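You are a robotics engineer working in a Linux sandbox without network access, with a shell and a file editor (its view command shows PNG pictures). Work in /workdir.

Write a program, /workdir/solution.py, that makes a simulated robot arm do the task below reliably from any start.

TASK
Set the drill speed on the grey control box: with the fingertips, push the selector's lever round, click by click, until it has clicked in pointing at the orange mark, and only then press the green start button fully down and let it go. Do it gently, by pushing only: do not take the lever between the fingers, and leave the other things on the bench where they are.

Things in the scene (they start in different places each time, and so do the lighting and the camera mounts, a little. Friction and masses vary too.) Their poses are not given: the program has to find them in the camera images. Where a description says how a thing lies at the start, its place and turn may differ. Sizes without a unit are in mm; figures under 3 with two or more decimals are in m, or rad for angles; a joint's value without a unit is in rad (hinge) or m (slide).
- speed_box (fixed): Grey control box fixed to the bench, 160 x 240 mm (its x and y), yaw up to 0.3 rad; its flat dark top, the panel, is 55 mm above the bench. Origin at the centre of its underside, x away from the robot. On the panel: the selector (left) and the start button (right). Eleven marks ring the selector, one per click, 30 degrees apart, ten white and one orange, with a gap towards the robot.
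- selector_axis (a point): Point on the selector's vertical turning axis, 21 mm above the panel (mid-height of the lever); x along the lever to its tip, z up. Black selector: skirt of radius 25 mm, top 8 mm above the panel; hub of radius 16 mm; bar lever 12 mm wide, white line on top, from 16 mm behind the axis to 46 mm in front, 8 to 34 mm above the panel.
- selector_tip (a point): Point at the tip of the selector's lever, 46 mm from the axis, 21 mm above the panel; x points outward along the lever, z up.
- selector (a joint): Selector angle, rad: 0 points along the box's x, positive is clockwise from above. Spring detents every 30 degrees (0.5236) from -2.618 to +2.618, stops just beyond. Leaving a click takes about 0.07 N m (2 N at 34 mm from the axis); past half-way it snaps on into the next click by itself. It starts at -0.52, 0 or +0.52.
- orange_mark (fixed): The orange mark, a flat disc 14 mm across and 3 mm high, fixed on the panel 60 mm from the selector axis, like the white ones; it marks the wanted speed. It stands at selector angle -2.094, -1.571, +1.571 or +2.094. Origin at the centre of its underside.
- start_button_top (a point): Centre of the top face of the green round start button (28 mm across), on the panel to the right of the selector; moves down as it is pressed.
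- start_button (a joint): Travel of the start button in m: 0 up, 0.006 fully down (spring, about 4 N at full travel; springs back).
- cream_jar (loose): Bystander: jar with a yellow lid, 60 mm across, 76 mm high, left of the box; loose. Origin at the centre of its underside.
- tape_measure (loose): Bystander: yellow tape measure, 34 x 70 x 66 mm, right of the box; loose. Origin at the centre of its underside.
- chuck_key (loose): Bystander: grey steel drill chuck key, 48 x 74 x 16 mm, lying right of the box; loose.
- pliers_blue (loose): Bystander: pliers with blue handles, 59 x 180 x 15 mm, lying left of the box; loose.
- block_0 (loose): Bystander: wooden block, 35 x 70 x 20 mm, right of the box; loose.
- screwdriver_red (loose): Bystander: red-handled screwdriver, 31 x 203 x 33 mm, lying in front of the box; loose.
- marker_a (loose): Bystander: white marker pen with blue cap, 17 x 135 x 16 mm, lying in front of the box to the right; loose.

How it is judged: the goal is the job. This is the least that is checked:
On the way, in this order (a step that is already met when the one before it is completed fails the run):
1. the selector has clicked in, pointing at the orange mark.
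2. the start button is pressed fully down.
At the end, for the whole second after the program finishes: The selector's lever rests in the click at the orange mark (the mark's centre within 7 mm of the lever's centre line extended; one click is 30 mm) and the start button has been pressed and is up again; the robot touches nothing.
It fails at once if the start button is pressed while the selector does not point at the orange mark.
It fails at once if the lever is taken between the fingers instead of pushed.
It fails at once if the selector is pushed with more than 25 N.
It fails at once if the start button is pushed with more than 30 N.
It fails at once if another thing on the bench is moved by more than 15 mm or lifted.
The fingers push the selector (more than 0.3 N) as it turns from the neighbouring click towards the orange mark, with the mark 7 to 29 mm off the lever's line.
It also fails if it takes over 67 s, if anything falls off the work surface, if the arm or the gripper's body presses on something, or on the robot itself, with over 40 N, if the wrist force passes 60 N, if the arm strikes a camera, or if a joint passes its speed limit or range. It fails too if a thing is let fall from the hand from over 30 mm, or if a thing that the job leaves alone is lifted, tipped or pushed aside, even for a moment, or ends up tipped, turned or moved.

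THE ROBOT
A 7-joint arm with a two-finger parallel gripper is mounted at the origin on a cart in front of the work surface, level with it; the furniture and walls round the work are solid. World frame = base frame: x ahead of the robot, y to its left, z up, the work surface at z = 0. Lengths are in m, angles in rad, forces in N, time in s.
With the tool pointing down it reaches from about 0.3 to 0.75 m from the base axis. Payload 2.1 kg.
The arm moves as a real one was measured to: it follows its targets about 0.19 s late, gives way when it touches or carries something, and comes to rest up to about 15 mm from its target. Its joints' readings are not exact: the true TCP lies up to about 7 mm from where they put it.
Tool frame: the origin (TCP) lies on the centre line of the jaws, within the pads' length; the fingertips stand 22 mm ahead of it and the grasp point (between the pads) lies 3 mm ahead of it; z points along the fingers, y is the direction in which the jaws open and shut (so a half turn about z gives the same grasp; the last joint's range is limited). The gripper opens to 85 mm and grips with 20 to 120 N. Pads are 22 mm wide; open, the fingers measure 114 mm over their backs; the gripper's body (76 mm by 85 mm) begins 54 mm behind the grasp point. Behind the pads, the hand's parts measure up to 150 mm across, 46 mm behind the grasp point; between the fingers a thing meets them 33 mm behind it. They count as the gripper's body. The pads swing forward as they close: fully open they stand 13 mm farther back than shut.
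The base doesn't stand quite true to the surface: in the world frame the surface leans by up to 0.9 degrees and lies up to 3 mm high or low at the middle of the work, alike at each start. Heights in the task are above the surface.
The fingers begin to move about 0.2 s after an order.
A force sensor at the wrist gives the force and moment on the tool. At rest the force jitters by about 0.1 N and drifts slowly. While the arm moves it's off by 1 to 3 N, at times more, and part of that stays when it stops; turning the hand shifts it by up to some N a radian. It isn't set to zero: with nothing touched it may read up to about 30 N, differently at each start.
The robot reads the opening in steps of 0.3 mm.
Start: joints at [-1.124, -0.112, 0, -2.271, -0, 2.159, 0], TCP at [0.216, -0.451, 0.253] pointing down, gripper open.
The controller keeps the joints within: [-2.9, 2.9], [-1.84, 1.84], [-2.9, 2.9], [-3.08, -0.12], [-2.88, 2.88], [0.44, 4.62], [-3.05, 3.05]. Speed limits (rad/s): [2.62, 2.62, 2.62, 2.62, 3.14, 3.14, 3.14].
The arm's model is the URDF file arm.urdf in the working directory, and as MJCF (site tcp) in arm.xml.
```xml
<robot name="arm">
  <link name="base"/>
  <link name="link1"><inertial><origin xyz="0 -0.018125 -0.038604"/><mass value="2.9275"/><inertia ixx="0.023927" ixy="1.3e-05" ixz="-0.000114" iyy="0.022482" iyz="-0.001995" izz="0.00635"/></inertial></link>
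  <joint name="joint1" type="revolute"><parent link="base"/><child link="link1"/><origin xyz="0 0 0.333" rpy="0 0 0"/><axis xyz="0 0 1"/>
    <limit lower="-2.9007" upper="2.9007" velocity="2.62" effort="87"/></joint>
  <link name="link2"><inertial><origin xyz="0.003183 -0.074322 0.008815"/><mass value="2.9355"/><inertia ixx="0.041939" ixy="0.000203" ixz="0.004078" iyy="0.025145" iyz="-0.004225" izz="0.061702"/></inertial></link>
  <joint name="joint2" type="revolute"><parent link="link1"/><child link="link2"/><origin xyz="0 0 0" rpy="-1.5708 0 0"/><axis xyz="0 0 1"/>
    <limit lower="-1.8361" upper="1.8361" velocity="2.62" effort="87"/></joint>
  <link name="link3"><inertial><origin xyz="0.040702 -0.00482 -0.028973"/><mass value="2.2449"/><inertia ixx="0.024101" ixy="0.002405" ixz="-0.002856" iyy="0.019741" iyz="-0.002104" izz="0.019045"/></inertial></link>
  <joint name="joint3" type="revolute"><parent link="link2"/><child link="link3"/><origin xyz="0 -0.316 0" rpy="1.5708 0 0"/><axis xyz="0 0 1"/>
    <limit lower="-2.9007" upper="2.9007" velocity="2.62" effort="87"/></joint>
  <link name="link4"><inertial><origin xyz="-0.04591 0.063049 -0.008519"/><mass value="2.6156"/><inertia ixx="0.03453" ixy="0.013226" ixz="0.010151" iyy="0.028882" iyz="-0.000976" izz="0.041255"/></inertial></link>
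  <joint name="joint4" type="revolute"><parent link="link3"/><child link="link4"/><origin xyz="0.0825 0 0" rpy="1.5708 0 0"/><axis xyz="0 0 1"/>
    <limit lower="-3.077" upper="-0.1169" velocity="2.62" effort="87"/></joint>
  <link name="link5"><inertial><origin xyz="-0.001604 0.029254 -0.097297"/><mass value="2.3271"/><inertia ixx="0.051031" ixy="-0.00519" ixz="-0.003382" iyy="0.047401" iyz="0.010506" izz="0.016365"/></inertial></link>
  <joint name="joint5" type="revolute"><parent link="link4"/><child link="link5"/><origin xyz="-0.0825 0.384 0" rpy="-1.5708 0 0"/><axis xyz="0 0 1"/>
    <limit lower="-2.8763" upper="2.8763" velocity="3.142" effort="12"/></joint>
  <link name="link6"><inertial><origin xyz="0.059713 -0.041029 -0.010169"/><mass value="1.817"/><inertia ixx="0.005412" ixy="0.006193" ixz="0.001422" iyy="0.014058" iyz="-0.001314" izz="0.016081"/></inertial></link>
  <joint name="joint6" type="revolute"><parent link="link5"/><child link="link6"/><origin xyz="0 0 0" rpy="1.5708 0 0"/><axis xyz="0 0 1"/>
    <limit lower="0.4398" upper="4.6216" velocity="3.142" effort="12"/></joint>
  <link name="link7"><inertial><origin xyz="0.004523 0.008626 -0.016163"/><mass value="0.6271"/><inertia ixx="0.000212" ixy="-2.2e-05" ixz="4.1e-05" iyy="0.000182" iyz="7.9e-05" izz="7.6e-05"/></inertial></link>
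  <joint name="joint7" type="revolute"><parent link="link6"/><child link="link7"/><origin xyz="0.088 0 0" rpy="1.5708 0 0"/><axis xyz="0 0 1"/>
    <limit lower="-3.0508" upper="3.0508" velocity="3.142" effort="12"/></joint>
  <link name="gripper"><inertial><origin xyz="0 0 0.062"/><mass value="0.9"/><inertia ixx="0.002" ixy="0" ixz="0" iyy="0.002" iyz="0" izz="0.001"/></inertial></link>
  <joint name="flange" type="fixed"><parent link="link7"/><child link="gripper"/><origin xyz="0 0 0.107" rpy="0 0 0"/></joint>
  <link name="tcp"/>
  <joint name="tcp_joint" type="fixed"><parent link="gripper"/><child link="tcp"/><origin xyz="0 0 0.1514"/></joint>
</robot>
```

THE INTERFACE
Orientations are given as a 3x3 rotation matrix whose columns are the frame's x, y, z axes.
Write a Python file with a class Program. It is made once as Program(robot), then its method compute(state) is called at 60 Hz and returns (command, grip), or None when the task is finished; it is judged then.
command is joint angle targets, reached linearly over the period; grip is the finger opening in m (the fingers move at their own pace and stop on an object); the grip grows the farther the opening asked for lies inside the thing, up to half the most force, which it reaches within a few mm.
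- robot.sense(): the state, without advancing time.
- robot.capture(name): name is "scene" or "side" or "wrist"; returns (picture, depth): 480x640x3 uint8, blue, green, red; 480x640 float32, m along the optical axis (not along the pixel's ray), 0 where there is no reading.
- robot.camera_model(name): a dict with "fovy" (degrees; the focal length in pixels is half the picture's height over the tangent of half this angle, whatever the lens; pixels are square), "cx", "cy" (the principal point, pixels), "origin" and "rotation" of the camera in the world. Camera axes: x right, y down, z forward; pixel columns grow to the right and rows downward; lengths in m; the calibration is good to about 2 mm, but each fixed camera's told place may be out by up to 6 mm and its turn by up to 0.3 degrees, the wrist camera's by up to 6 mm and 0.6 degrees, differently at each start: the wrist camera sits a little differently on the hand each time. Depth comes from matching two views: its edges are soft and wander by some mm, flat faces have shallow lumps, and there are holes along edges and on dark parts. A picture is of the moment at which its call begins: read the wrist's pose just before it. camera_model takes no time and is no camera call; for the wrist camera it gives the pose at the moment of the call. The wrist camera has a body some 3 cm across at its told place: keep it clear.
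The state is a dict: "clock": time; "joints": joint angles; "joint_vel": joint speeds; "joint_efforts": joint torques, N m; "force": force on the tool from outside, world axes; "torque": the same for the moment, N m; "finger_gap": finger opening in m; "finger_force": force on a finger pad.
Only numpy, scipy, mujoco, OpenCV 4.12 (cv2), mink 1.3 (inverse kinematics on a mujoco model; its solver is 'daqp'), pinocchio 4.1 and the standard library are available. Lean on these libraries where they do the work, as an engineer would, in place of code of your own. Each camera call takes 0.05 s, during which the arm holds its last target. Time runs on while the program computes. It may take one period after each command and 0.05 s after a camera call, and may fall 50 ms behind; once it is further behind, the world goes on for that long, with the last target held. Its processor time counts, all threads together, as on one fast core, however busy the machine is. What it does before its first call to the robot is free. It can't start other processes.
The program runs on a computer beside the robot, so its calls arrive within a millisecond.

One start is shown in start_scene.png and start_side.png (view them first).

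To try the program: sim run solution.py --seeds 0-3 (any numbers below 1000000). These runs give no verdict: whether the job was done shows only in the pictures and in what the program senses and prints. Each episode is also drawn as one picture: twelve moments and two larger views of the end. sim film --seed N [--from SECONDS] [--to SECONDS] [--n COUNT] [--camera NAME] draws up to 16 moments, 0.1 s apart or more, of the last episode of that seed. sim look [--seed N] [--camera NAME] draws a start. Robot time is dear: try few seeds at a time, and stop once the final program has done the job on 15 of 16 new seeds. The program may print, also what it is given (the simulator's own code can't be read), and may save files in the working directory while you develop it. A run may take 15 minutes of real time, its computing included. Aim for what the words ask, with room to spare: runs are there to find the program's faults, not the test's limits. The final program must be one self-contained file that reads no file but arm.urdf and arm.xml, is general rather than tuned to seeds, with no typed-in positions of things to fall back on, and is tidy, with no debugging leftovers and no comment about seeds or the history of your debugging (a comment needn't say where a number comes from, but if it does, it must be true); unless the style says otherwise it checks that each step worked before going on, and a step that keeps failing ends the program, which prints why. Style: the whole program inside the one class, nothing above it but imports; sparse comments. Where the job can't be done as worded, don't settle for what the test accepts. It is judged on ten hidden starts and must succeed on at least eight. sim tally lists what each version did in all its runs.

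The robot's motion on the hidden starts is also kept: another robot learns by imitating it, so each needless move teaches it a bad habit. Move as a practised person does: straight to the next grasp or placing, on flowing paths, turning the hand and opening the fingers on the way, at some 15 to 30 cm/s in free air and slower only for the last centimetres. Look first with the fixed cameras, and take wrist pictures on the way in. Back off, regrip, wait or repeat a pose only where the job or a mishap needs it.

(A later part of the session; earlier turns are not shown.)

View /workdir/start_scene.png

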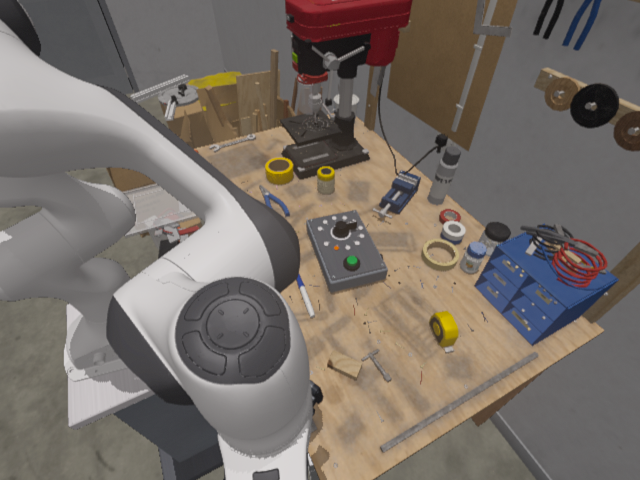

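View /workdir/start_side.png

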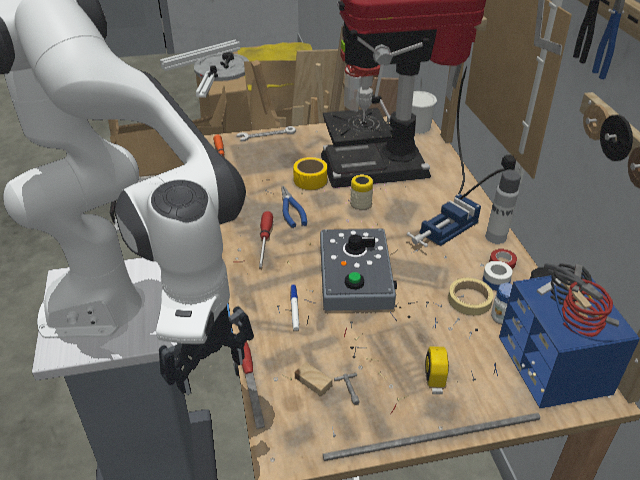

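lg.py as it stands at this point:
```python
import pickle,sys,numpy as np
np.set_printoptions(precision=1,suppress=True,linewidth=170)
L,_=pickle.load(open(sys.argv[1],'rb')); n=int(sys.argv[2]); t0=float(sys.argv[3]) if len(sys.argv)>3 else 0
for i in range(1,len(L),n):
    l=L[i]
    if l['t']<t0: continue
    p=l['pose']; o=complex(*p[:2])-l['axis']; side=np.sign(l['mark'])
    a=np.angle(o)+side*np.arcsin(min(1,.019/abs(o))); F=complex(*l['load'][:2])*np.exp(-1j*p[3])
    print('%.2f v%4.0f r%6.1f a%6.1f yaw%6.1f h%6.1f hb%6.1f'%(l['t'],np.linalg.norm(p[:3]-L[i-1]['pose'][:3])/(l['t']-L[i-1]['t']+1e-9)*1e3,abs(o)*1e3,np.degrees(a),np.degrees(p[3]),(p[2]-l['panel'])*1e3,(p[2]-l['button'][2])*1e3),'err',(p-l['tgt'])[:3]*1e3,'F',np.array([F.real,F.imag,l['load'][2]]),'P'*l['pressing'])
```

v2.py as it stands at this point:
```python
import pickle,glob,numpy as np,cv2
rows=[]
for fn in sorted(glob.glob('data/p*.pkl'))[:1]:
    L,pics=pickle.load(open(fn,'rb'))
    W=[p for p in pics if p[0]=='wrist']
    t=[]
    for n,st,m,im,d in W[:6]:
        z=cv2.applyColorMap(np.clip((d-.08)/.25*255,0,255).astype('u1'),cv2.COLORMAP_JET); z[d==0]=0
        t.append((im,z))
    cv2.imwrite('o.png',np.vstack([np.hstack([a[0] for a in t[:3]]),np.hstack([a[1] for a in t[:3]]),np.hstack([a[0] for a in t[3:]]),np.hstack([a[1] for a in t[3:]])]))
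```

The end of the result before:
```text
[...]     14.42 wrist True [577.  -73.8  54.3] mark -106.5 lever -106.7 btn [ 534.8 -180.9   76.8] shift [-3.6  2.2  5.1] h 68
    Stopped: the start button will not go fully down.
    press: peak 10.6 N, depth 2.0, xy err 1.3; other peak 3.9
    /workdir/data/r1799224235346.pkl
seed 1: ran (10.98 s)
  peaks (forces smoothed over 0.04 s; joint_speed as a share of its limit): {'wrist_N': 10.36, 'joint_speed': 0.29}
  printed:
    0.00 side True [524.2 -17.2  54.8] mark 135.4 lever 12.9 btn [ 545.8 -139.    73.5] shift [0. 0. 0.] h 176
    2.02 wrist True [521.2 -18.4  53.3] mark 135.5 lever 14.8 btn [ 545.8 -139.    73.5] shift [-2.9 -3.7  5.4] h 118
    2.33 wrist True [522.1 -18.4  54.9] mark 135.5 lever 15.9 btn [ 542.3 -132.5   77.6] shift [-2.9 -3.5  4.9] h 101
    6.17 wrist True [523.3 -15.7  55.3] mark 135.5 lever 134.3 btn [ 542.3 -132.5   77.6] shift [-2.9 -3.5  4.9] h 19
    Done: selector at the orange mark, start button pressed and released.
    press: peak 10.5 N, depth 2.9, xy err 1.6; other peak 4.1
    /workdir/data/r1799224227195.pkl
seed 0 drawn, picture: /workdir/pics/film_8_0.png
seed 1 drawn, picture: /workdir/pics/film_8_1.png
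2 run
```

```bash
cd /workdir; python lg.py data/r1799224227195.pkl 5; echo; python lg.py data/r1799224235346.pkl 5 2.5 | head -90; sim film --seed 0 --from 2.8 --to 6 --n 16 --camera wrist
```

View /workdir/pics/film_8_1.png

```text
0.07 v   0 r 531.6 a-123.4 yaw -64.4 h 175.8 hb 157.0 err [-0. -0.  0.] F [-0.  0. -0.] 
0.15 v   2 r 531.6 a-123.4 yaw -64.4 h 175.7 hb 157.0 err [-0.  0. -0.] F [-0.   0.   0.1] 
0.23 v   9 r 531.4 a-123.4 yaw -64.4 h 175.4 hb 156.6 err [-0.2  0.2 -0.3] F [ 0.3 -0.  -0. ] 
0.32 v  38 r 529.8 a-123.5 yaw -64.2 h 174.4 hb 155.7 err [-1.1 -0.4 -0.9] F [-0.  -0.9  0.6] 
0.40 v 108 r 523.9 a-123.3 yaw -63.6 h 172.4 hb 153.6 err [-2.5 -2.9 -1.7] F [ 0.5 -1.4  0.9] 
0.48 v 204 r 510.7 a-123.0 yaw -62.1 h 169.2 hb 150.5 err [-3.3 -5.9 -2.6] F [ 0.1 -0.9  0.4] 
0.57 v 284 r 490.1 a-122.5 yaw -59.8 h 166.0 hb 147.2 err [-2.2 -7.  -2.9] F [0.1 0.2 0.9] 
0.65 v 329 r 464.2 a-122.0 yaw -56.8 h 163.3 hb 144.6 err [ 1.3 -4.7 -2.4] F [ 0.5  0.1 -1.3] 
0.73 v 330 r 436.6 a-121.5 yaw -53.6 h 161.4 hb 142.7 err [ 4.6 -0.3 -1.2] F [-0.2  0.9 -1.8] 
0.82 v 288 r 411.1 a-121.3 yaw -50.8 h 159.8 hb 141.1 err [5.3 3.5 0.3] F [-0.4  1.3 -0.5] 
0.90 v 239 r 389.7 a-121.2 yaw -48.5 h 157.9 hb 139.2 err [2.7 4.5 1.6] F [-0.4  1.1  0.2] 
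0.98 v 214 r 371.5 a-121.1 yaw -46.3 h 155.3 hb 136.5 err [-1.5  2.7  2.1] F [0.2 0.3 0.3] 
1.07 v 225 r 353.8 a-120.8 yaw -44.1 h 151.8 hb 133.1 err [-4.8 -0.2  1.7] F [-0.6 -1.1  0.2] 
1.15 v 262 r 333.6 a-120.2 yaw -41.7 h 148.5 hb 129.7 err [-5.9 -1.7  1.5] F [-0.3 -1.6 -1.3] 
1.23 v 300 r 310.2 a-119.4 yaw -39.1 h 145.9 hb 127.2 err [-4.6 -0.8  2.1] F [-0.4 -0.   0. ] 
1.32 v 310 r 284.9 a-118.4 yaw -36.5 h 143.3 hb 124.6 err [-2.2  1.6  2.6] F [0.5 0.4 1.4] 
1.40 v 292 r 260.2 a-117.5 yaw -33.9 h 139.6 hb 120.9 err [-0.9  4.1  2.1] F [ 0.6  1.6 -0.2] 
1.48 v 260 r 238.0 a-116.6 yaw -31.5 h 135.0 hb 116.2 err [-1.9  5.   0.5] F [0.2 1.4 0.4] 
1.57 v 233 r 218.5 a-115.6 yaw -29.1 h 130.5 hb 111.8 err [-4.   3.6 -0.8] F [-0.6  0.8 -0.6] 
1.65 v 233 r 199.9 a-114.1 yaw -26.8 h 127.2 hb 108.5 err [-5.5  0.8 -1. ] F [-1.2  0.7 -0.5] 
1.73 v 257 r 180.3 a-111.8 yaw -24.5 h 125.1 hb 106.4 err [-5.4 -1.8  0.1] F [-0.3 -0.  -0.5] 
1.82 v 282 r 158.8 a-108.6 yaw -22.0 h 123.5 hb 104.8 err [-3.6 -2.7  1.6] F [0.2 0.6 0.9] 
1.90 v 297 r 135.7 a-104.4 yaw -19.4 h 121.3 hb 102.6 err [-1.3 -1.8  2.5] F [0.5 0.5 1.3] 
1.98 v 296 r 112.5 a -99.1 yaw -16.9 h 117.8 hb  99.1 err [0.1 0.2 2.2] F [0.  0.3 0.5] 
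2.12 v 258 r  77.1 a -84.2 yaw -13.2 h 111.9 hb  91.7 err [-0.6  2.  -0.2] F [ 0.1  1.6 -0.3] 
2.20 v 221 r  61.6 a -72.1 yaw -11.2 h 107.4 hb  87.2 err [-3.5 -0.3 -1.5] F [ 0.2  0.6 -1.3] 
2.28 v 245 r  49.0 a -51.6 yaw  -8.6 h 104.3 hb  84.1 err [-4.  -2.4 -1.2] F [0.9 0.5 0.9] 
2.42 v 201 r  41.6 a -11.0 yaw  -5.0 h  96.5 hb  73.7 err [1.1 0.2 2. ] F [1.  0.4 1.2] 
2.50 v 148 r  43.8 a   3.1 yaw  -3.7 h  89.3 hb  66.5 err [5.4 4.5 4.5] F [1.5 1.8 1.4] 
2.58 v 160 r  45.9 a   7.1 yaw  -2.7 h  77.9 hb  55.1 err [8.5 6.8 4.7] F [0.7 2.  0.4] 
2.67 v 180 r  46.1 a   5.1 yaw  -2.0 h  63.6 hb  40.8 err [8.4 5.1 0.9] F [0.6 0.6 0.8] 
2.75 v 169 r  44.8 a   0.2 yaw  -1.7 h  49.5 hb  26.8 err [ 5.5  1.2 -4.8] F [ 0.1 -0.3 -0. ] 
2.83 v 114 r  43.4 a  -5.1 yaw  -1.5 h  39.1 hb  16.4 err [ 1.7 -2.5 -8.9] F [-0.1 -0.6 -1.2] 
2.92 v  36 r  42.3 a  -7.5 yaw  -1.3 h  34.2 hb  11.4 err [-0.5 -4.  -8.1] F [-0.6 -0.8 -1.2] 
3.00 v  12 r  42.1 a  -6.8 yaw  -1.2 h  33.6 hb  10.9 err [-0.5 -3.5 -2.9] F [-0.4 -0.2  0.3] 
3.08 v  19 r  42.2 a  -5.0 yaw  -1.1 h  33.7 hb  11.0 err [ 0.4 -2.4  3. ] F [-0.1 -0.1  0.1] 
3.17 v  34 r  42.5 a  -2.8 yaw  -1.0 h  32.5 hb   9.8 err [ 1.4 -1.   7.3] F [0.1 0.1 0.7] 
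3.25 v  68 r  42.5 a  -1.3 yaw  -0.9 h  28.2 hb   5.5 err [ 2.1 -0.1  7.2] F [0.5 0.5 0.1] 
3.33 v  90 r  41.9 a  -0.2 yaw  -0.3 h  21.3 hb  -1.4 err [1.5 0.2 2.6] F [-0.4  0.  -0.5] 
3.42 v  75 r  40.8 a   0.8 yaw   1.3 h  14.4 hb  -8.4 err [-0.  -0.4 -3.7] F [ 0.5  0.  -0.2] 
3.50 v  37 r  39.7 a   2.8 yaw   4.2 h  10.2 hb -12.5 err [-1.6 -1.5 -7.8] F [-0.2 -0.1 -1.3] 
3.58 v  40 r  39.2 a   6.3 yaw   8.0 h  10.1 hb -12.6 err [-2.3 -2.1 -7.9] F [-0.8 -0.3 -1.2] 
3.67 v  75 r  41.2 a  10.8 yaw  12.4 h  12.3 hb -10.4 err [ 0.1 -1.7 -5.7] F [-0.6  0.2 -0.7] 
3.75 v  77 r  44.3 a  15.4 yaw  17.0 h  15.4 hb  -7.4 err [ 3.6 -0.6 -2.6] F [ 1.4 -0.2  0.1] 
3.83 v  39 r  45.7 a  19.6 yaw  21.7 h  17.2 hb  -5.5 err [ 5.2  0.2 -0.8] F [ 0.2 -1.4 -1.7] 
3.92 v  27 r  45.8 a  22.7 yaw  26.1 h  17.5 hb  -5.3 err [ 5.2 -0.5 -0.5] F [ 1. -1. -1.] 
4.00 v  29 r  45.9 a  25.4 yaw  30.4 h  17.6 hb  -5.1 err [ 5.4 -1.3 -0.4] F [ 1.  -1.  -0.7] 
4.08 v  40 r  45.7 a  29.1 yaw  34.8 h  17.7 hb  -5.1 err [ 5.3 -1.5 -0.3] F [ 0.6 -0.9  0.3] 
4.17 v  59 r  44.2 a  35.1 yaw  39.2 h  17.5 hb  -5.3 err [ 3.9 -0.7 -0.5] F [0.2 0.  0.3] 
4.25 v  69 r  42.0 a  43.4 yaw  43.6 h  16.9 hb  -5.8 err [ 1.2  0.8 -1.1] F [-0.4 -0.  -0.2] 
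4.33 v  39 r  41.0 a  50.1 yaw  48.0 h  17.1 hb  -5.7 err [-0.2  1.6 -0.9] F [ 1.  -2.1 -1.7] 
4.42 v  21 r  41.3 a  52.9 yaw  52.3 h  17.4 hb  -5.4 err [ 0.3  0.9 -0.6] F [ 0.8 -1.4 -0.8] 
4.50 v  21 r  41.6 a  54.8 yaw  56.6 h  17.6 hb  -5.1 err [ 1.3 -0.3 -0.4] F [ 1.1 -0.8 -0.1] 
4.58 v  34 r  41.7 a  57.9 yaw  60.9 h  17.9 hb  -4.9 err [ 1.8 -0.9 -0.1] F [ 0.4 -1.   0.3] 
4.67 v  52 r  41.3 a  63.3 yaw  65.3 h  18.0 hb  -4.7 err [ 1.2 -0.5 -0. ] F [ 0.1 -0.4 -0.3] 
4.75 v  63 r  40.5 a  70.8 yaw  69.7 h  17.9 hb  -4.8 err [-0.5  0.4 -0.1] F [0.4 0.5 0.6] 
4.83 v  30 r  40.3 a  76.7 yaw  74.1 h  18.1 hb  -4.6 err [-1.4  0.9  0.1] F [-0.5 -1.8 -1.7] 
4.92 v  18 r  40.8 a  78.6 yaw  78.4 h  18.1 hb  -4.6 err [-0.   0.3  0.1] F [ 0.6 -1.4 -1.5] 
5.00 v  25 r  41.3 a  80.4 yaw  82.7 h  18.1 hb  -4.7 err [ 1.5 -0.1  0.1] F [ 0.2 -0.7 -0.1] 
5.08 v  42 r  41.5 a  84.3 yaw  87.0 h  18.0 hb  -4.8 err [ 1.8 -0.  -0. ] F [ 0.9 -0.2  0. ] 
5.17 v  54 r  41.2 a  90.3 yaw  91.3 h  17.9 hb  -4.9 err [ 0.7  0.3 -0.1] F [0.2 0.2 0.6] 
5.25 v  64 r  40.7 a  97.8 yaw  95.7 h  17.8 hb  -4.9 err [-1.4  0.6 -0.2] F [ 1.   1.  -0.7] 
5.33 v  19 r  40.6 a 103.2 yaw 100.0 h  18.1 hb  -4.7 err [-2.1  0.6  0.1] F [ 0.4 -0.9 -1.6] 
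5.42 v  16 r  41.2 a 104.4 yaw 104.4 h  18.2 hb  -4.5 err [-0.2  0.7  0.2] F [ 0.4 -1.7 -1.9] 
5.50 v  20 r  41.8 a 105.4 yaw 108.7 h  18.2 hb  -4.6 err [1.9 0.9 0.2] F [ 0.8 -1.3  0. ] 
5.58 v  39 r  42.0 a 108.9 yaw 113.0 h  18.1 hb  -4.7 err [2.4 1.2 0.1] F [ 0.8 -1.5 -0.1] 
5.67 v  54 r  41.7 a 114.8 yaw 117.3 h  18.0 hb  -4.7 err [ 1.3  1.  -0. ] F [ 0.2 -0.6  0.2] 
5.75 v  68 r  41.5 a 122.0 yaw 121.7 h  17.9 hb  -4.8 err [-0.8  0.9 -0.1] F [1.6 0.2 0.3] 
5.83 v  62 r  42.2 a 129.3 yaw 125.7 h  17.8 hb  -4.9 err [-3.5  0.9 -0.2] F [1.  1.1 0.4] 
5.92 v  11 r  42.5 a 131.6 yaw 129.1 h  18.3 hb  -4.4 err [-3.   1.2  0.3] F [ 2.  -1.6 -2.2] 
6.00 v   4 r  42.8 a 132.2 yaw 131.4 h  18.3 hb  -4.5 err [-2.2  1.6  0.2] F [ 2.9 -0.6  0.2] 
6.08 v   4 r  43.1 a 131.8 yaw 132.6 h  18.3 hb  -4.4 err [-1.7  2.  -0.1] F [ 2.3 -1.3 -0.8] 
6.17 v  19 r  40.7 a 135.5 yaw 132.8 h  18.7 hb  -3.6 err [-1.4  2.  -1.9] F [ 1.  -0.7 -1.6] 
6.30 v  80 r  39.2 a 133.4 yaw 132.6 h  25.6 hb   3.3 err [ 0.5  1.  -7.3] F [ 0.4  0.8 -0.1] 
6.38 v 122 r  37.7 a 134.5 yaw 131.6 h  34.0 hb  11.6 err [ 0.2 -0.5 -9.2] F [ 1.   1.3 -0.6] 
6.47 v 153 r  36.0 a 136.4 yaw 130.2 h  45.9 hb  23.5 err [-0.2 -1.3 -4.7] F [0.5 1.  0.1] 
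6.55 v 141 r  33.2 a 139.2 yaw 129.2 h  58.0 hb  35.7 err [-0.3 -0.   4.4] F [1.6 0.2 2. ] 
6.63 v 107 r  27.7 a 147.9 yaw 128.6 h  66.1 hb  43.8 err [-0.6  2.8 12.2] F [0.8 0.6 2.3] 
6.72 v 129 r  18.9 a 200.2 yaw 127.9 h  67.4 hb  45.0 err [-2.1  5.  13.9] F [0.8 1.9 1.7] 
6.80 v 185 r   9.7 a 239.1 yaw 127.8 h  63.2 hb  40.9 err [-6.1  4.4 10.3] F [ 1.5  0.6 -0.1] 
6.88 v 208 r  14.2 a -42.9 yaw 128.0 h  56.5 hb  34.2 err [-9.7  1.2  4.2] F [ 0.5  1.  -0. ] 
6.97 v 195 r  27.2 a -62.6 yaw 128.2 h  50.6 hb  28.3 err [-10.1  -2.2  -1.1] F [1.3 2.  0.3] 
7.05 v 180 r  40.0 a -64.5 yaw 128.3 h  47.8 hb  25.5 err [-6.4 -3.8 -3.3] F [-0.3  0.9 -0.7] 
7.13 v 164 r  51.7 a -61.1 yaw 128.4 h  48.0 hb  25.7 err [-0.1 -2.9 -2.6] F [0.6 0.5 0.8] 
7.22 v 135 r  62.5 a -59.3 yaw 128.5 h  49.5 hb  27.1 err [ 5.2 -0.3 -0.5] F [-0.2 -0.1  0.1] 
7.30 v 123 r  72.6 a -60.8 yaw 128.5 h  50.4 hb  28.1 err [6.6 2.3 1. ] F [-0.4  0.4  0.3] 
7.38 v 147 r  83.5 a -64.9 yaw 128.6 h  50.2 hb  27.9 err [4.  3.3 1.4] F [0.5 0.7 0.7] 
7.47 v 165 r  96.0 a -69.6 yaw 128.6 h  49.1 hb  26.8 err [-0.4  2.2  1. ] F [-0.3  0.6  1.3] 
7.55 v 150 r 108.7 a -72.8 yaw 128.5 h  47.5 hb  25.2 err [-3.8 -0.6  0.8] F [-0.3  2.   0.5] P
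7.63 v 103 r 118.7 a -74.1 yaw 128.4 h  45.3 hb  23.0 err [-4.6 -4.   1.6] F [-0.5  2.   0.6] P
7.72 v  61 r 123.3 a -73.8 yaw 128.4 h  41.8 hb  19.4 err [-3.1 -5.9  2.8] F [-0.8  1.5  1. ] P
7.80 v  69 r 123.0 a -72.8 yaw 128.5 h  36.9 hb  14.5 err [-1.3 -4.9  3.3] F [-0.3  1.2  1.3] P
7.88 v  75 r 120.4 a -72.2 yaw 128.8 h  31.4 hb   9.1 err [-0.7 -2.2  2.6] F [-0.   0.3 -0. ] P
7.97 v  59 r 117.6 a -71.7 yaw 129.1 h  26.6 hb   4.3 err [-0.6  0.6  1.1] F [ 0.1 -0.1  0.3] P
8.05 v  24 r 116.6 a -71.5 yaw 129.2 h  23.6 hb   1.3 err [-0.5  1.6  0.2] F [0.6 1.3 1.8] P
8.13 v   4 r 116.7 a -71.5 yaw 129.2 h  22.7 hb   0.4 err [-0.5  1.6  1. ] F [1.2 1.2 2.7] P
8.22 v   1 r 116.7 a -71.5 yaw 129.2 h  22.6 hb   0.3 err [-0.5  1.6  2.6] F [1.3 1.2 2.9] P
8.30 v   3 r 116.7 a -71.5 yaw 129.2 h  22.5 hb   0.1 err [-0.5  1.6  4.1] F [1.4 1.2 3.3] P
8.38 v  10 r 116.7 a -71.5 yaw 129.1 h  21.9 hb  -0.5 err [-0.5  1.6  5.2] F [1.5 1.1 3.6] P
8.47 v  13 r 116.7 a -71.5 yaw 129.0 h  20.8 hb  -1.5 err [-0.5  1.6  5.8] F [1.9 0.9 3.6] P
8.55 v  15 r 116.7 a -71.5 yaw 128.9 h  19.6 hb  -2.7 err [-0.5  1.6  6.3] F [2.7 0.9 5.2] P
8.63 v   1 r 116.8 a -71.4 yaw 128.8 h  19.5 hb  -2.8 err [-0.3  1.5  7.8] F [5.3 2.8 9.4] P
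8.72 v   0 r 116.8 a -71.4 yaw 128.8 h  19.5 hb  -2.8 err [-0.3  1.5  9.5] F [5.4 2.9 9.1] P
8.80 v   0 r 116.8 a -71.4 yaw 128.8 h  19.5 hb  -2.8 err [-0.3  1.5  9.8] F [5.6 2.7 8.8] P
8.88 v   0 r 116.8 a -71.4 yaw 128.7 h  19.5 hb  -2.8 err [-0.3  1.5  9.8] F [5.7 2.5 9.3] P
8.97 v   2 r 116.9 a -71.4 yaw 128.7 h  19.6 hb  -2.8 err [-0.3  1.5  8.9] F [6.3 2.7 8.5] P
9.05 v  10 r 117.0 a -71.3 yaw 128.7 h  19.8 hb  -2.5 err [-0.   1.3  5.1] F [3.6 1.6 3.9] P
9.13 v  54 r 118.6 a -70.6 yaw 128.6 h  21.6 hb  -0.8 err [ 2.   0.1 -1.2] F [3.1 1.8 2.8] P
9.22 v  86 r 121.4 a -69.5 yaw 128.5 h  26.2 hb   3.9 err [ 5.2 -2.1 -7.6] F [0.3 0.5 0.1] P
9.30 v 105 r 124.1 a -68.6 yaw 128.3 h  33.7 hb  11.3 err [  8.   -4.3 -12.2] F [-0.2 -0.1 -0.1] P
9.38 v 118 r 124.9 a -68.5 yaw 128.3 h  42.9 hb  20.6 err [  8.5  -5.  -14. ] F [ 0.3  1.6 -0.1] P
9.47 v 116 r 124.5 a -68.8 yaw 128.3 h  52.8 hb  30.4 err [  7.7  -4.8 -12.2] F [0.2 0.7 0.5] P
9.55 v  86 r 123.8 a -69.5 yaw 128.3 h  60.9 hb  38.6 err [ 6.1 -4.4 -8.1] F [0.2 0.1 1.3] P
9.63 v  51 r 122.6 a -70.5 yaw 128.3 h  65.5 hb  43.2 err [ 3.6 -3.7 -4.4] F [0.2 0.9 1.1] P

2.50 v 208 r  38.7 a -18.6 yaw -22.6 h  95.7 hb  72.4 err [4.6 0.9 1.4] F [0.3 0.9 0.1] 
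2.58 v 153 r  46.6 a  -3.1 yaw -21.0 h  86.8 hb  63.4 err [6.3 7.4 2.9] F [0.4 1.6 1.1] 
2.67 v 156 r  47.7 a   0.6 yaw -18.6 h  74.6 hb  51.3 err [ 5.2 10.   2.5] F [-0.4  1.  -0.1] 
2.75 v 164 r  45.7 a  -4.2 yaw -16.4 h  61.8 hb  38.5 err [4.  6.4 0. ] F [ 0.1  1.2 -1. ] 
2.83 v 150 r  42.9 a -13.6 yaw -14.8 h  50.4 hb  27.1 err [ 2.7 -0.4 -3.5] F [-0.   0.  -0.5] 
2.92 v  98 r  41.2 a -22.1 yaw -13.9 h  42.1 hb  18.7 err [ 1.7 -6.2 -5.8] F [ 0.6 -1.1 -0.9] 
3.00 v  41 r  40.9 a -24.4 yaw -13.3 h  37.3 hb  14.0 err [ 1.4 -7.9 -5. ] F [-0.2 -1.2 -0.4] 
3.08 v  42 r  41.3 a -21.1 yaw -13.0 h  35.2 hb  11.9 err [ 1.6 -5.7 -1.3] F [ 0.3 -0.2  0.1] 
3.17 v  55 r  42.2 a -15.1 yaw -12.7 h  33.7 hb  10.4 err [ 1.9 -1.7  3. ] F [-0.3 -0.3  0. ] 
3.25 v  59 r  43.0 a  -9.9 yaw -12.3 h  30.7 hb   7.4 err [1.8 1.9 5.5] F [-0.   0.2  0.8] 
3.33 v  73 r  42.6 a  -8.2 yaw -12.4 h  25.5 hb   2.2 err [1.  3.2 4.5] F [-0.1  0.1  0.1] 
3.42 v  78 r  41.4 a  -9.8 yaw -13.4 h  19.2 hb  -4.1 err [-0.1  2.8  0.5] F [-1.  -0.2  0.1] 
3.50 v  62 r  40.1 a -13.4 yaw -15.5 h  14.0 hb  -9.4 err [-1.   2.  -4.1] F [ 0.1  0.5 -1. ] 
3.58 v  46 r  38.6 a -19.0 yaw -18.6 h  11.5 hb -11.8 err [-2.2  1.2 -6.5] F [-0.1 -0.1 -0.8] 
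3.67 v  51 r  38.6 a -24.7 yaw -22.5 h  12.1 hb -11.2 err [-2.   0.4 -5.9] F [-1.   0.3 -1. ] 
3.75 v  61 r  40.9 a -27.9 yaw -26.9 h  14.4 hb  -9.0 err [ 0.3  0.1 -3.6] F [-0.1 -0.  -0.3] 
3.83 v  54 r  43.7 a -30.3 yaw -31.7 h  16.9 hb  -6.5 err [ 3.1 -0.1 -1.1] F [0.7 0.1 0.7] 
3.92 v  35 r  45.0 a -33.3 yaw -36.4 h  18.0 hb  -5.4 err [ 4.4 -0.1 -0. ] F [ 0.4  0.4 -0.1] 
4.00 v  38 r  45.0 a -37.2 yaw -40.9 h  17.9 hb  -5.5 err [ 4.5 -0.1 -0.1] F [-0.6  0.1  0.1] 
4.08 v  44 r  44.7 a -41.6 yaw -45.4 h  17.3 hb  -6.0 err [ 4.2 -0.2 -0.7] F [ 0.7 -0.1  0.3] 
4.17 v  23 r  44.6 a -45.1 yaw -49.7 h  17.2 hb  -6.2 err [ 4.4  0.2 -0.8] F [0.8 1.6 0.3] 
4.25 v  32 r  44.6 a -48.0 yaw -54.1 h  17.3 hb  -6.0 err [ 4.8  0.9 -0.7] F [ 2.2  2.1 -0.3] 
4.33 v  50 r  44.4 a -52.6 yaw -58.5 h  17.2 hb  -6.1 err [ 4.7  0.5 -0.8] F [ 1.1  1.5 -0. ] 
4.42 v  68 r  43.6 a -59.6 yaw -63.0 h  17.1 hb  -6.2 err [ 3.1 -0.8 -0.9] F [0.5 0.6 0.1] 
4.50 v  74 r  42.1 a -68.4 yaw -67.5 h  16.9 hb  -6.4 err [ 0.3 -2.1 -1.1] F [ 0.3 -0.1 -0.3] 
4.58 v  32 r  41.1 a -75.3 yaw -71.9 h  17.0 hb  -6.3 err [-1.6 -2.2 -1. ] F [ 0.2  2.4 -2.6] 
4.67 v  16 r  41.4 a -77.1 yaw -76.3 h  17.1 hb  -6.3 err [-0.2 -1.2 -0.9] F [ 2.3  2.  -2.3] 
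4.75 v  15 r  42.1 a -77.9 yaw -80.6 h  17.0 hb  -6.3 err [ 1.9 -0.4 -1. ] F [ 2.1  2.1 -1. ] 
4.83 v  35 r  42.4 a -80.7 yaw -84.9 h  17.0 hb  -6.4 err [ 2.9 -0.2 -1. ] F [ 1.4  2.1 -1.3] 
4.92 v  57 r  42.0 a -86.4 yaw -89.3 h  16.8 hb  -6.5 err [ 2.  -0.5 -1.2] F [ 0.9  1.6 -0.5] 
5.00 v  66 r  41.2 a -94.1 yaw -93.7 h  16.8 hb  -6.5 err [-0.2 -0.8 -1.2] F [ 0.8  0.7 -0.2] 
5.08 v  59 r  40.1 a-102.2 yaw -97.7 h  17.4 hb  -6.0 err [-2.8 -0.3 -0.6] F [ 0.3 -0.6 -0.5] 
5.17 v  15 r  39.5 a-106.2 yaw-100.9 h  18.6 hb  -4.8 err [-3.2  0.3  0.6] F [ 1.8  1.5 -2.5] 
5.25 v   5 r  39.9 a-106.1 yaw-103.0 h  19.2 hb  -4.1 err [-2.   0.4  1.2] F [ 1.2  1.7 -0.9] 
5.33 v   3 r  40.1 a-105.9 yaw-104.0 h  19.3 hb  -4.0 err [-1.6  0.2  0.6] F [ 0.3  1.  -1.3] 
5.47 v  39 r  42.9 a-103.9 yaw-104.1 h  22.6 hb  -1.0 err [-0.8 -0.2 -3.6] F [ 0.1 -0.8 -0.3] 
5.55 v  84 r  43.8 a-100.9 yaw-103.9 h  28.4 hb   4.8 err [ 0.6 -0.7 -7.3] F [-0.3 -0.1  0.6] 
5.63 v 126 r  43.9 a-100.6 yaw-102.7 h  37.3 hb  13.7 err [ 0.3 -0.9 -8.4] F [-0.3 -1.  -0.2] 
5.72 v 148 r  43.7 a-101.3 yaw-101.3 h  49.1 hb  25.5 err [ 0.3  0.1 -3.1] F [0.5 0.1 1.1] 
5.80 v 128 r  44.9 a-101.9 yaw-100.3 h  60.6 hb  37.0 err [2.4 2.5 6.2] F [-0.9  0.3  1.7] 
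5.88 v 104 r  49.2 a-103.7 yaw -99.9 h  67.2 hb  43.6 err [ 5.6  4.6 13.1] F [-0.7  0.7  3. ] 
5.97 v 191 r  57.4 a-110.1 yaw -99.9 h  65.8 hb  42.2 err [ 4.4  4.8 12.6] F [-1.2  1.   2.9] 
6.05 v 244 r  70.9 a-116.1 yaw-100.1 h  58.0 hb  34.4 err [0.  2.1 5.6] F [-0.4 -0.3  1. ] 
6.13 v 239 r  87.0 a-119.4 yaw-100.2 h  48.4 hb  24.8 err [-4.4 -1.9 -3. ] F [ 0.7 -1.3 -0.5] 
6.22 v 173 r 101.6 a-121.0 yaw-100.3 h  42.0 hb  18.4 err [-6.6 -4.5 -8.5] F [ 2.1 -1.1 -0.6] 
6.30 v  94 r 111.7 a-121.1 yaw-100.2 h  40.7 hb  17.1 err [-5.  -4.5 -8.4] F [ 1.6 -1.4 -0.7] P
6.38 v  58 r 116.4 a-120.2 yaw-100.1 h  43.5 hb  19.9 err [-0.5 -2.8 -3. ] F [ 1.  -0.4  0.2] P
6.47 v  27 r 117.2 a-119.7 yaw-100.0 h  46.6 hb  23.0 err [ 2.5 -0.6  4.3] F [ 0.1 -0.3  1. ] P
6.55 v  32 r 117.2 a-120.6 yaw -99.9 h  46.8 hb  23.2 err [1.4 0.7 9.8] F [ 0.4 -0.5  0.8] P
6.63 v  54 r 117.4 a-121.9 yaw -99.9 h  44.0 hb  20.4 err [-1.1  1.6 12.2] F [-0.  -0.2  0.2] P
6.72 v  47 r 117.6 a-123.2 yaw -99.9 h  40.6 hb  17.0 err [-3.7  2.5 12.7] F [-0.  -0.3  0.3] P
6.80 v  20 r 117.9 a-123.9 yaw -99.9 h  38.5 hb  14.9 err [-5.2  2.8 13.1] F [-0.1 -1.  -0. ] P
6.88 v  14 r 118.1 a-123.8 yaw -99.9 h  37.4 hb  13.8 err [-5.1  2.5 13.8] F [-0.2 -0.3  0.6] P
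6.97 v  16 r 118.4 a-123.5 yaw -99.9 h  36.3 hb  12.7 err [-4.7  2.1 14.4] F [-0.  -0.6  0.4] P
7.05 v  20 r 118.6 a-123.2 yaw -99.9 h  35.0 hb  11.4 err [-4.1  1.6 14.7] F [ 0.2 -0.5  0.5] P
7.13 v  23 r 118.6 a-122.7 yaw -99.9 h  33.4 hb   9.8 err [-3.2  1.2 14.8] F [-0.2 -0.7  0.6] P
7.22 v  25 r 118.5 a-122.1 yaw -99.9 h  31.8 hb   8.2 err [-2.1  0.8 14.8] F [-0.4 -0.5  0.3] P
7.30 v  24 r 118.5 a-121.7 yaw -99.9 h  29.9 hb   6.3 err [-1.2  0.5 14.7] F [-0.  -0.2  0.2] P
7.38 v  23 r 118.4 a-121.4 yaw -99.9 h  28.1 hb   4.5 err [-0.7  0.3 14.5] F [-0.  -0.2  0.4] P
7.47 v  22 r 118.4 a-121.3 yaw -99.9 h  26.2 hb   2.6 err [-0.5  0.2 14.2] F [-0.1 -0.4  0.2] P
7.55 v  13 r 118.4 a-121.3 yaw -99.9 h  24.7 hb   1.1 err [-0.5  0.2 14.4] F [-0.5 -0.6  1.6] P
7.63 v   7 r 118.4 a-121.3 yaw -99.9 h  23.9 hb   0.3 err [-0.5  0.2 15.3] F [-0.6 -0.9  2.1] P
7.72 v   6 r 118.4 a-121.3 yaw -99.9 h  23.4 hb  -0.2 err [-0.4  0.2 16.5] F [-0.9 -1.   2.3] P
7.80 v   9 r 118.4 a-121.2 yaw -99.9 h  22.8 hb  -0.8 err [-0.4  0.2 17.5] F [-1.1 -1.1  2.7] P
7.88 v  12 r 118.4 a-121.2 yaw -99.9 h  21.9 hb  -1.7 err [-0.4  0.2 18.3] F [-1.1 -1.3  3.4] P
7.97 v  13 r 118.4 a-121.2 yaw -99.9 h  20.8 hb  -2.8 err [-0.4  0.2 18.9] F [-1.3 -1.6  3.6] P
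8.05 v  13 r 118.4 a-121.2 yaw -99.9 h  19.7 hb  -3.9 err [-0.4  0.2 19.4] F [-1.7 -1.8  3.9] P
8.13 v   1 r 118.4 a-121.2 yaw -99.9 h  19.5 hb  -4.1 err [-0.3  0.1 20.9] F [-2.1 -3.9  8.6] P
8.22 v   1 r 118.4 a-121.2 yaw -99.9 h  19.5 hb  -4.1 err [-0.3  0.1 22.5] F [-2.1 -4.2  8.1] P
8.30 v   1 r 118.4 a-121.2 yaw -99.9 h  19.5 hb  -4.1 err [-0.3  0.1 22.5] F [-2.1 -4.   8.2] P
8.38 v   1 r 118.4 a-121.2 yaw -99.9 h  19.5 hb  -4.1 err [-0.3  0.1 22.4] F [-2.2 -4.2  8.3] P
8.47 v   2 r 118.4 a-121.1 yaw -99.9 h  19.6 hb  -4.0 err [-0.2  0.1 21.1] F [-2.2 -5.   7.3] P
8.55 v   8 r 118.4 a-121.0 yaw -99.9 h  19.8 hb  -3.8 err [ 0.   0.  16.5] F [-1.5 -4.2  3.6] P
8.63 v  47 r 118.3 a-120.3 yaw -99.9 h  21.8 hb  -1.8 err [ 1.5 -0.5  9.6] F [ 0.1 -3.1  1.7] P
8.72 v  94 r 118.3 a-118.9 yaw -99.9 h  27.3 hb   3.7 err [ 4.2 -1.4  3.6] F [ 0.1 -0.4  0.1] P
8.80 v 121 r 118.3 a-117.3 yaw -99.9 h  36.0 hb  12.4 err [ 7.3 -2.4  0.1] F [-0.2  0.3 -0.6] P
8.88 v 138 r 118.3 a-116.9 yaw -99.9 h  46.9 hb  23.3 err [ 8.1 -2.8 -1.1] F [ 0.  -0.  -0.3] P
8.97 v 143 r 118.3 a-117.3 yaw -99.9 h  58.8 hb  35.2 err [ 7.2 -2.5  0. ] F [ 0.9 -0.6  1. ] P
9.05 v 120 r 118.3 a-117.9 yaw -99.9 h  69.7 hb  46.1 err [ 6.1 -2.1  3.7] F [ 0.6 -0.6  1.2] P
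9.13 v  76 r 118.3 a-118.8 yaw -99.9 h  77.4 hb  53.8 err [ 4.4 -1.5  8. ] F [ 0.1 -0.1  1.5] P
9.22 v  35 r 118.3 a-119.9 yaw -99.9 h  80.8 hb  57.2 err [ 2.3 -0.8 10.8] F [ 0.3 -0.5  0.8] P
9.35 v  23 r 117.1 a-120.5 yaw -99.9 h  81.4 hb  58.9 err [-0.8  0.3 10.3] F [-0.1 -0.1  0.2] 
9.43 v  51 r 117.3 a-121.6 yaw -99.9 h  79.5 hb  57.0 err [-2.8  0.9  8.4] F [-0.2 -0.2  1.5] 
9.52 v  80 r 117.5 a-123.2 yaw -99.9 h  74.4 hb  51.9 err [-5.9  2.   3.7] F [-0.2 -0.9  0.3] 
9.60 v  84 r 117.6 a-123.7 yaw -99.9 h  67.7 hb  45.2 err [-6.9  2.2 -0.5] F [0.2 0.1 1.1] 
9.68 v  91 r 117.6 a-123.5 yaw -99.9 h  60.4 hb  37.8 err [-6.2  1.7 -1.7] F [0.1 0.1 0.5] 
9.77 v  89 r 117.5 a-123.1 yaw -99.9 h  52.8 hb  30.3 err [-5.3  1.1 -0.6] F [-0.3 -0.5  0.2] P
9.85 v  84 r 117.5 a-122.6 yaw -99.9 h  45.7 hb  23.2 err [-4.1  0.4  0.6] F [-0.1 -0.3  0.4] P
9.93 v  78 r 117.4 a-122.1 yaw -99.9 h  39.2 hb  16.6 err [-3.  -0.   0.8] F [-0.3 -0.7 -0.1] P
10.02 v  68 r 117.3 a-121.6 yaw -99.9 h  33.2 hb  10.7 err [-2.1 -0.4  0.5] F [-0.4 -0.6 -0.6] P
picture: /workdir/pics/part_0_0.png
```

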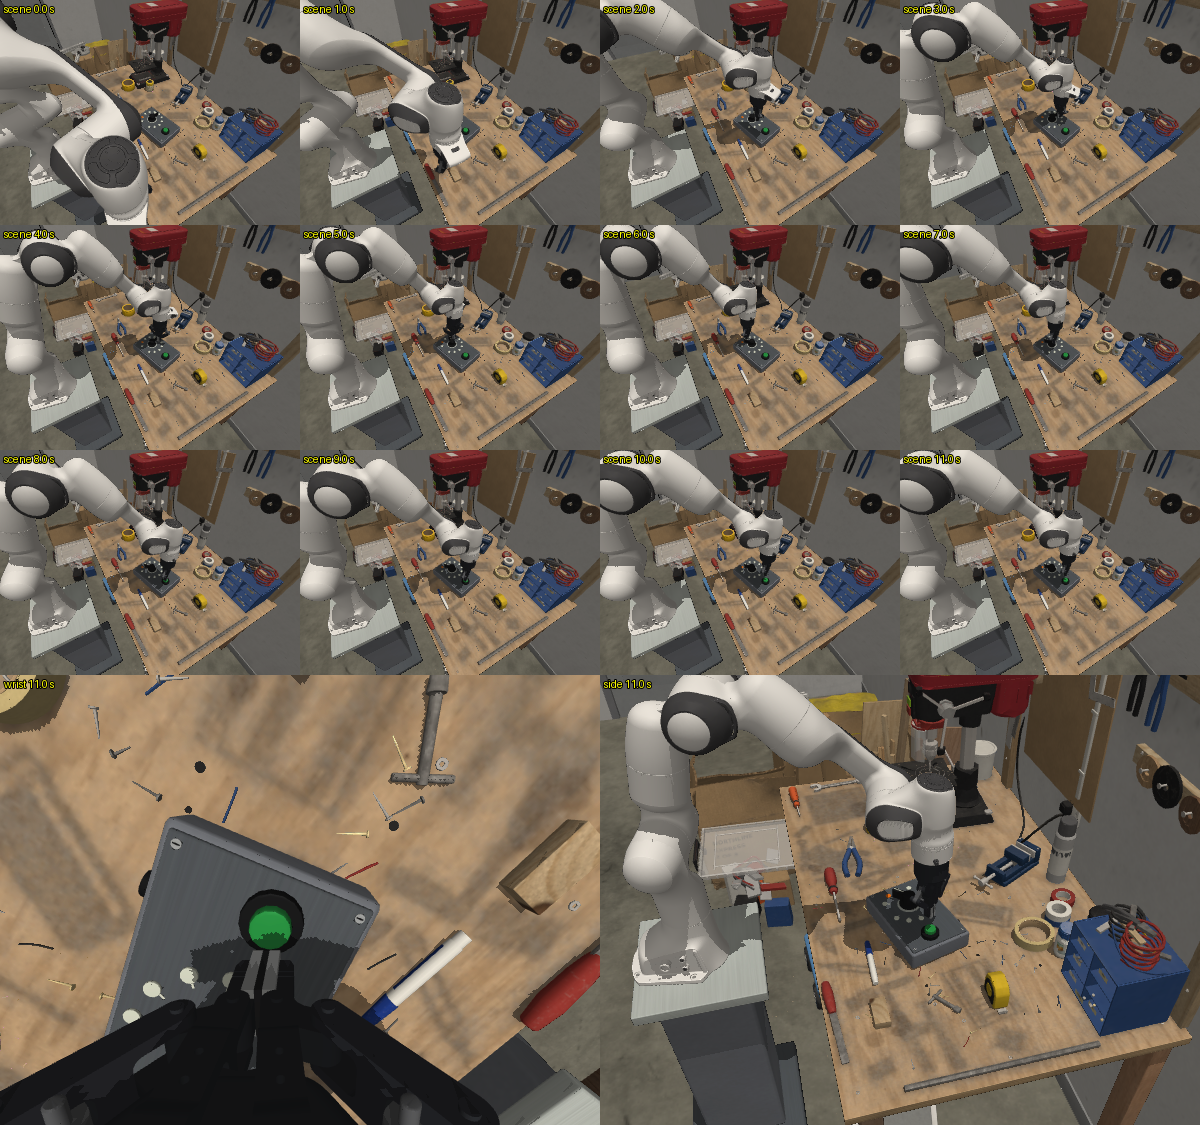

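View /workdir/pics/part_0_0.png

```bash
cd /workdir; cat > fit.py <<'E'
import pickle,glob,numpy as np,mujoco
from scipy.optimize import least_squares
np.set_printoptions(precision=3,suppress=True,linewidth=170)
M=mujoco.MjModel.from_xml_path('arm.xml'); M.opt.timestep=1/480; M.opt.gravity[:]=0; M.opt.integrator=3
Kq=np.array([40,30,50,25,35,25,10.]);Kd=np.array([4,6,5,5,3,2,1.]);Kx=np.array([750]*3+[15]*3);Kxd=np.array([37]*3+[2]*3)
class Arm:
    def __init__(s,x,q):
        s.x=x; s.d=mujoco.MjData(M); s.d.qpos[:]=q; s.u=[q.copy()]*20; s.J=np.zeros((6,7)); mujoco.mj_forward(M,s.d); s.f=q.copy()
        s.b=M.body('gripper').id
    def step(s,q):
        x=s.x; d=s.d; s.u.append(q); k=int(x[0]); a=x[0]-k; u1=(1-a)*s.u[-1-k]+a*s.u[-2-k]
        mujoco.mj_jacBody(M,d,s.J[:3],s.J[3:],s.b); J=s.J
        K=x[1]*np.diag(Kq)+J.T@((Kx*np.repeat(x[2:4],3))[:,None]*J); D=J.T@((Kxd*x[5])[:,None]*J)
        M.dof_damping[:]=Kd*x[4]; M.dof_frictionloss[:]=abs(x[6:13])
        for i in range(8):
            u=s.f+(u1-s.f)*(i+1)/8
            d.qfrc_applied[:]=K@(u-d.qpos)-D@d.qvel+x[13:20]; mujoco.mj_step(M,d)
        s.f=u1; return d.qpos.copy()
M.dof_solref[:,0]=.005; M.dof_solimp[:,:2]=.99
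if __name__=='__main__':
    L,_=pickle.load(open(sorted(glob.glob('data/p*.pkl'))[0],'rb'))
    t=np.array([l[0]['clock'] for l in L]); Q=np.array([l[1] for l in L]); Y=np.array([l[0]['joints'] for l in L])
    n=np.r_[np.round(np.diff(t)*60).astype(int),1]; n[0]=1
    dd=mujoco.MjData(M)
    def tip(q): dd.qpos[:]=q; mujoco.mj_kinematics(M,dd); return dd.site_xpos[0].copy()
    TY=np.array([tip(y) for y in Y])
    def res(x):
        A=Arm(x,Y[0]); o=[]; q=Y[0]
        for i in range(800):
            o.append(np.r_[q-Y[i],3*(tip(q)-TY[i])])
            for j in range(n[i]): q=A.step(Q[i] if j==n[i]-1 else Q[max(i-1,0)])
        return np.ravel(o)*1e3
    r=least_squares(res,np.r_[2.5,1,1,1,1,1,.8,.8,.5,.8,.4,.4,.3,np.ones(7)*.05],diff_step=.02,max_nfev=15,bounds=([0]*13+[-3]*7,[12]+[5]*19))
    print(r.x, r.fun.reshape(-1,10).std(0)); np.save('arm.npy',r.x)
E
OMP_NUM_THREADS=1 timeout 600 python fit.py
```

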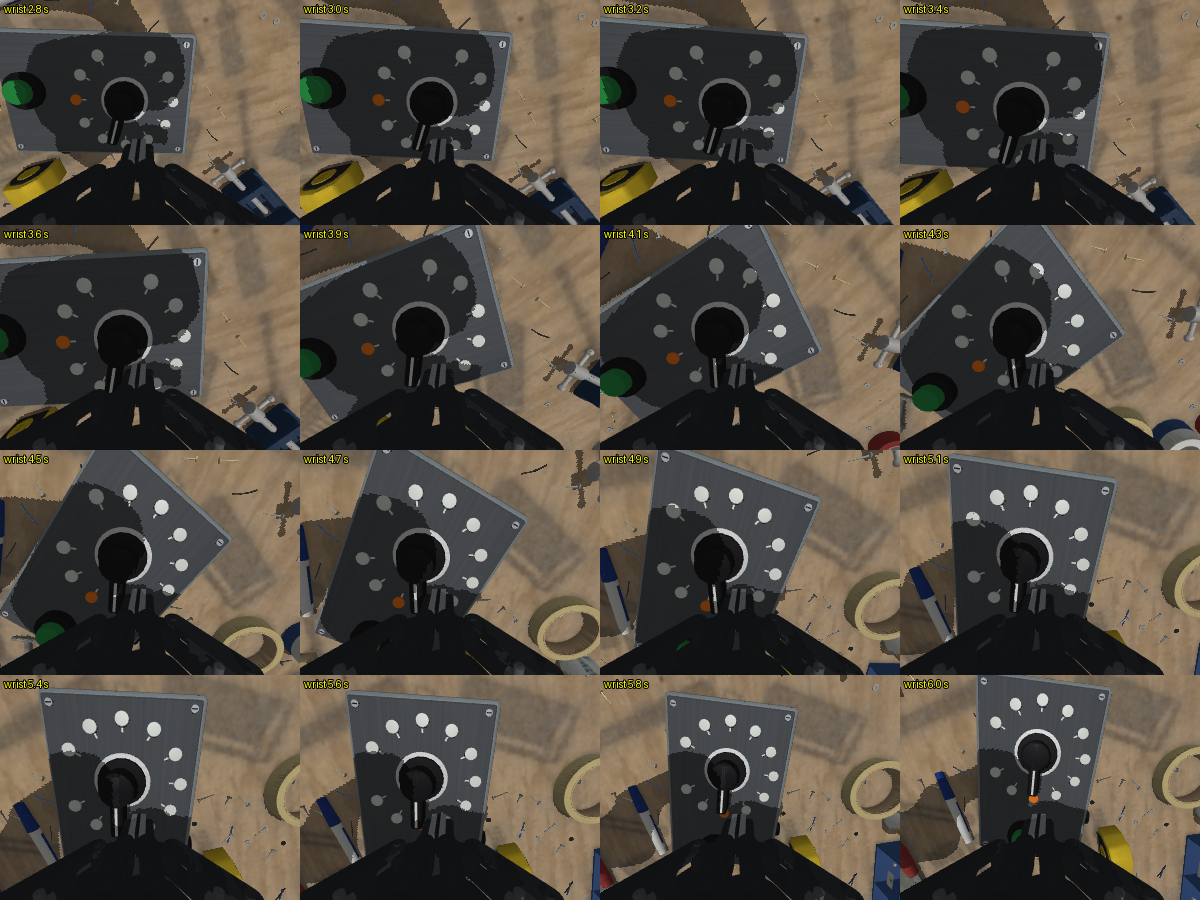

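```text
[ 5.286  1.076  0.637  1.248  1.034  1.078  0.872  1.18   0.624  0.799  1.753  2.188  0.397  0.145  1.434  0.145 -0.95   0.031  1.176  0.067] [0.451 1.69  0.236 1.441 0.04  1.527 0.594 0.773 0.784 1.025]
```

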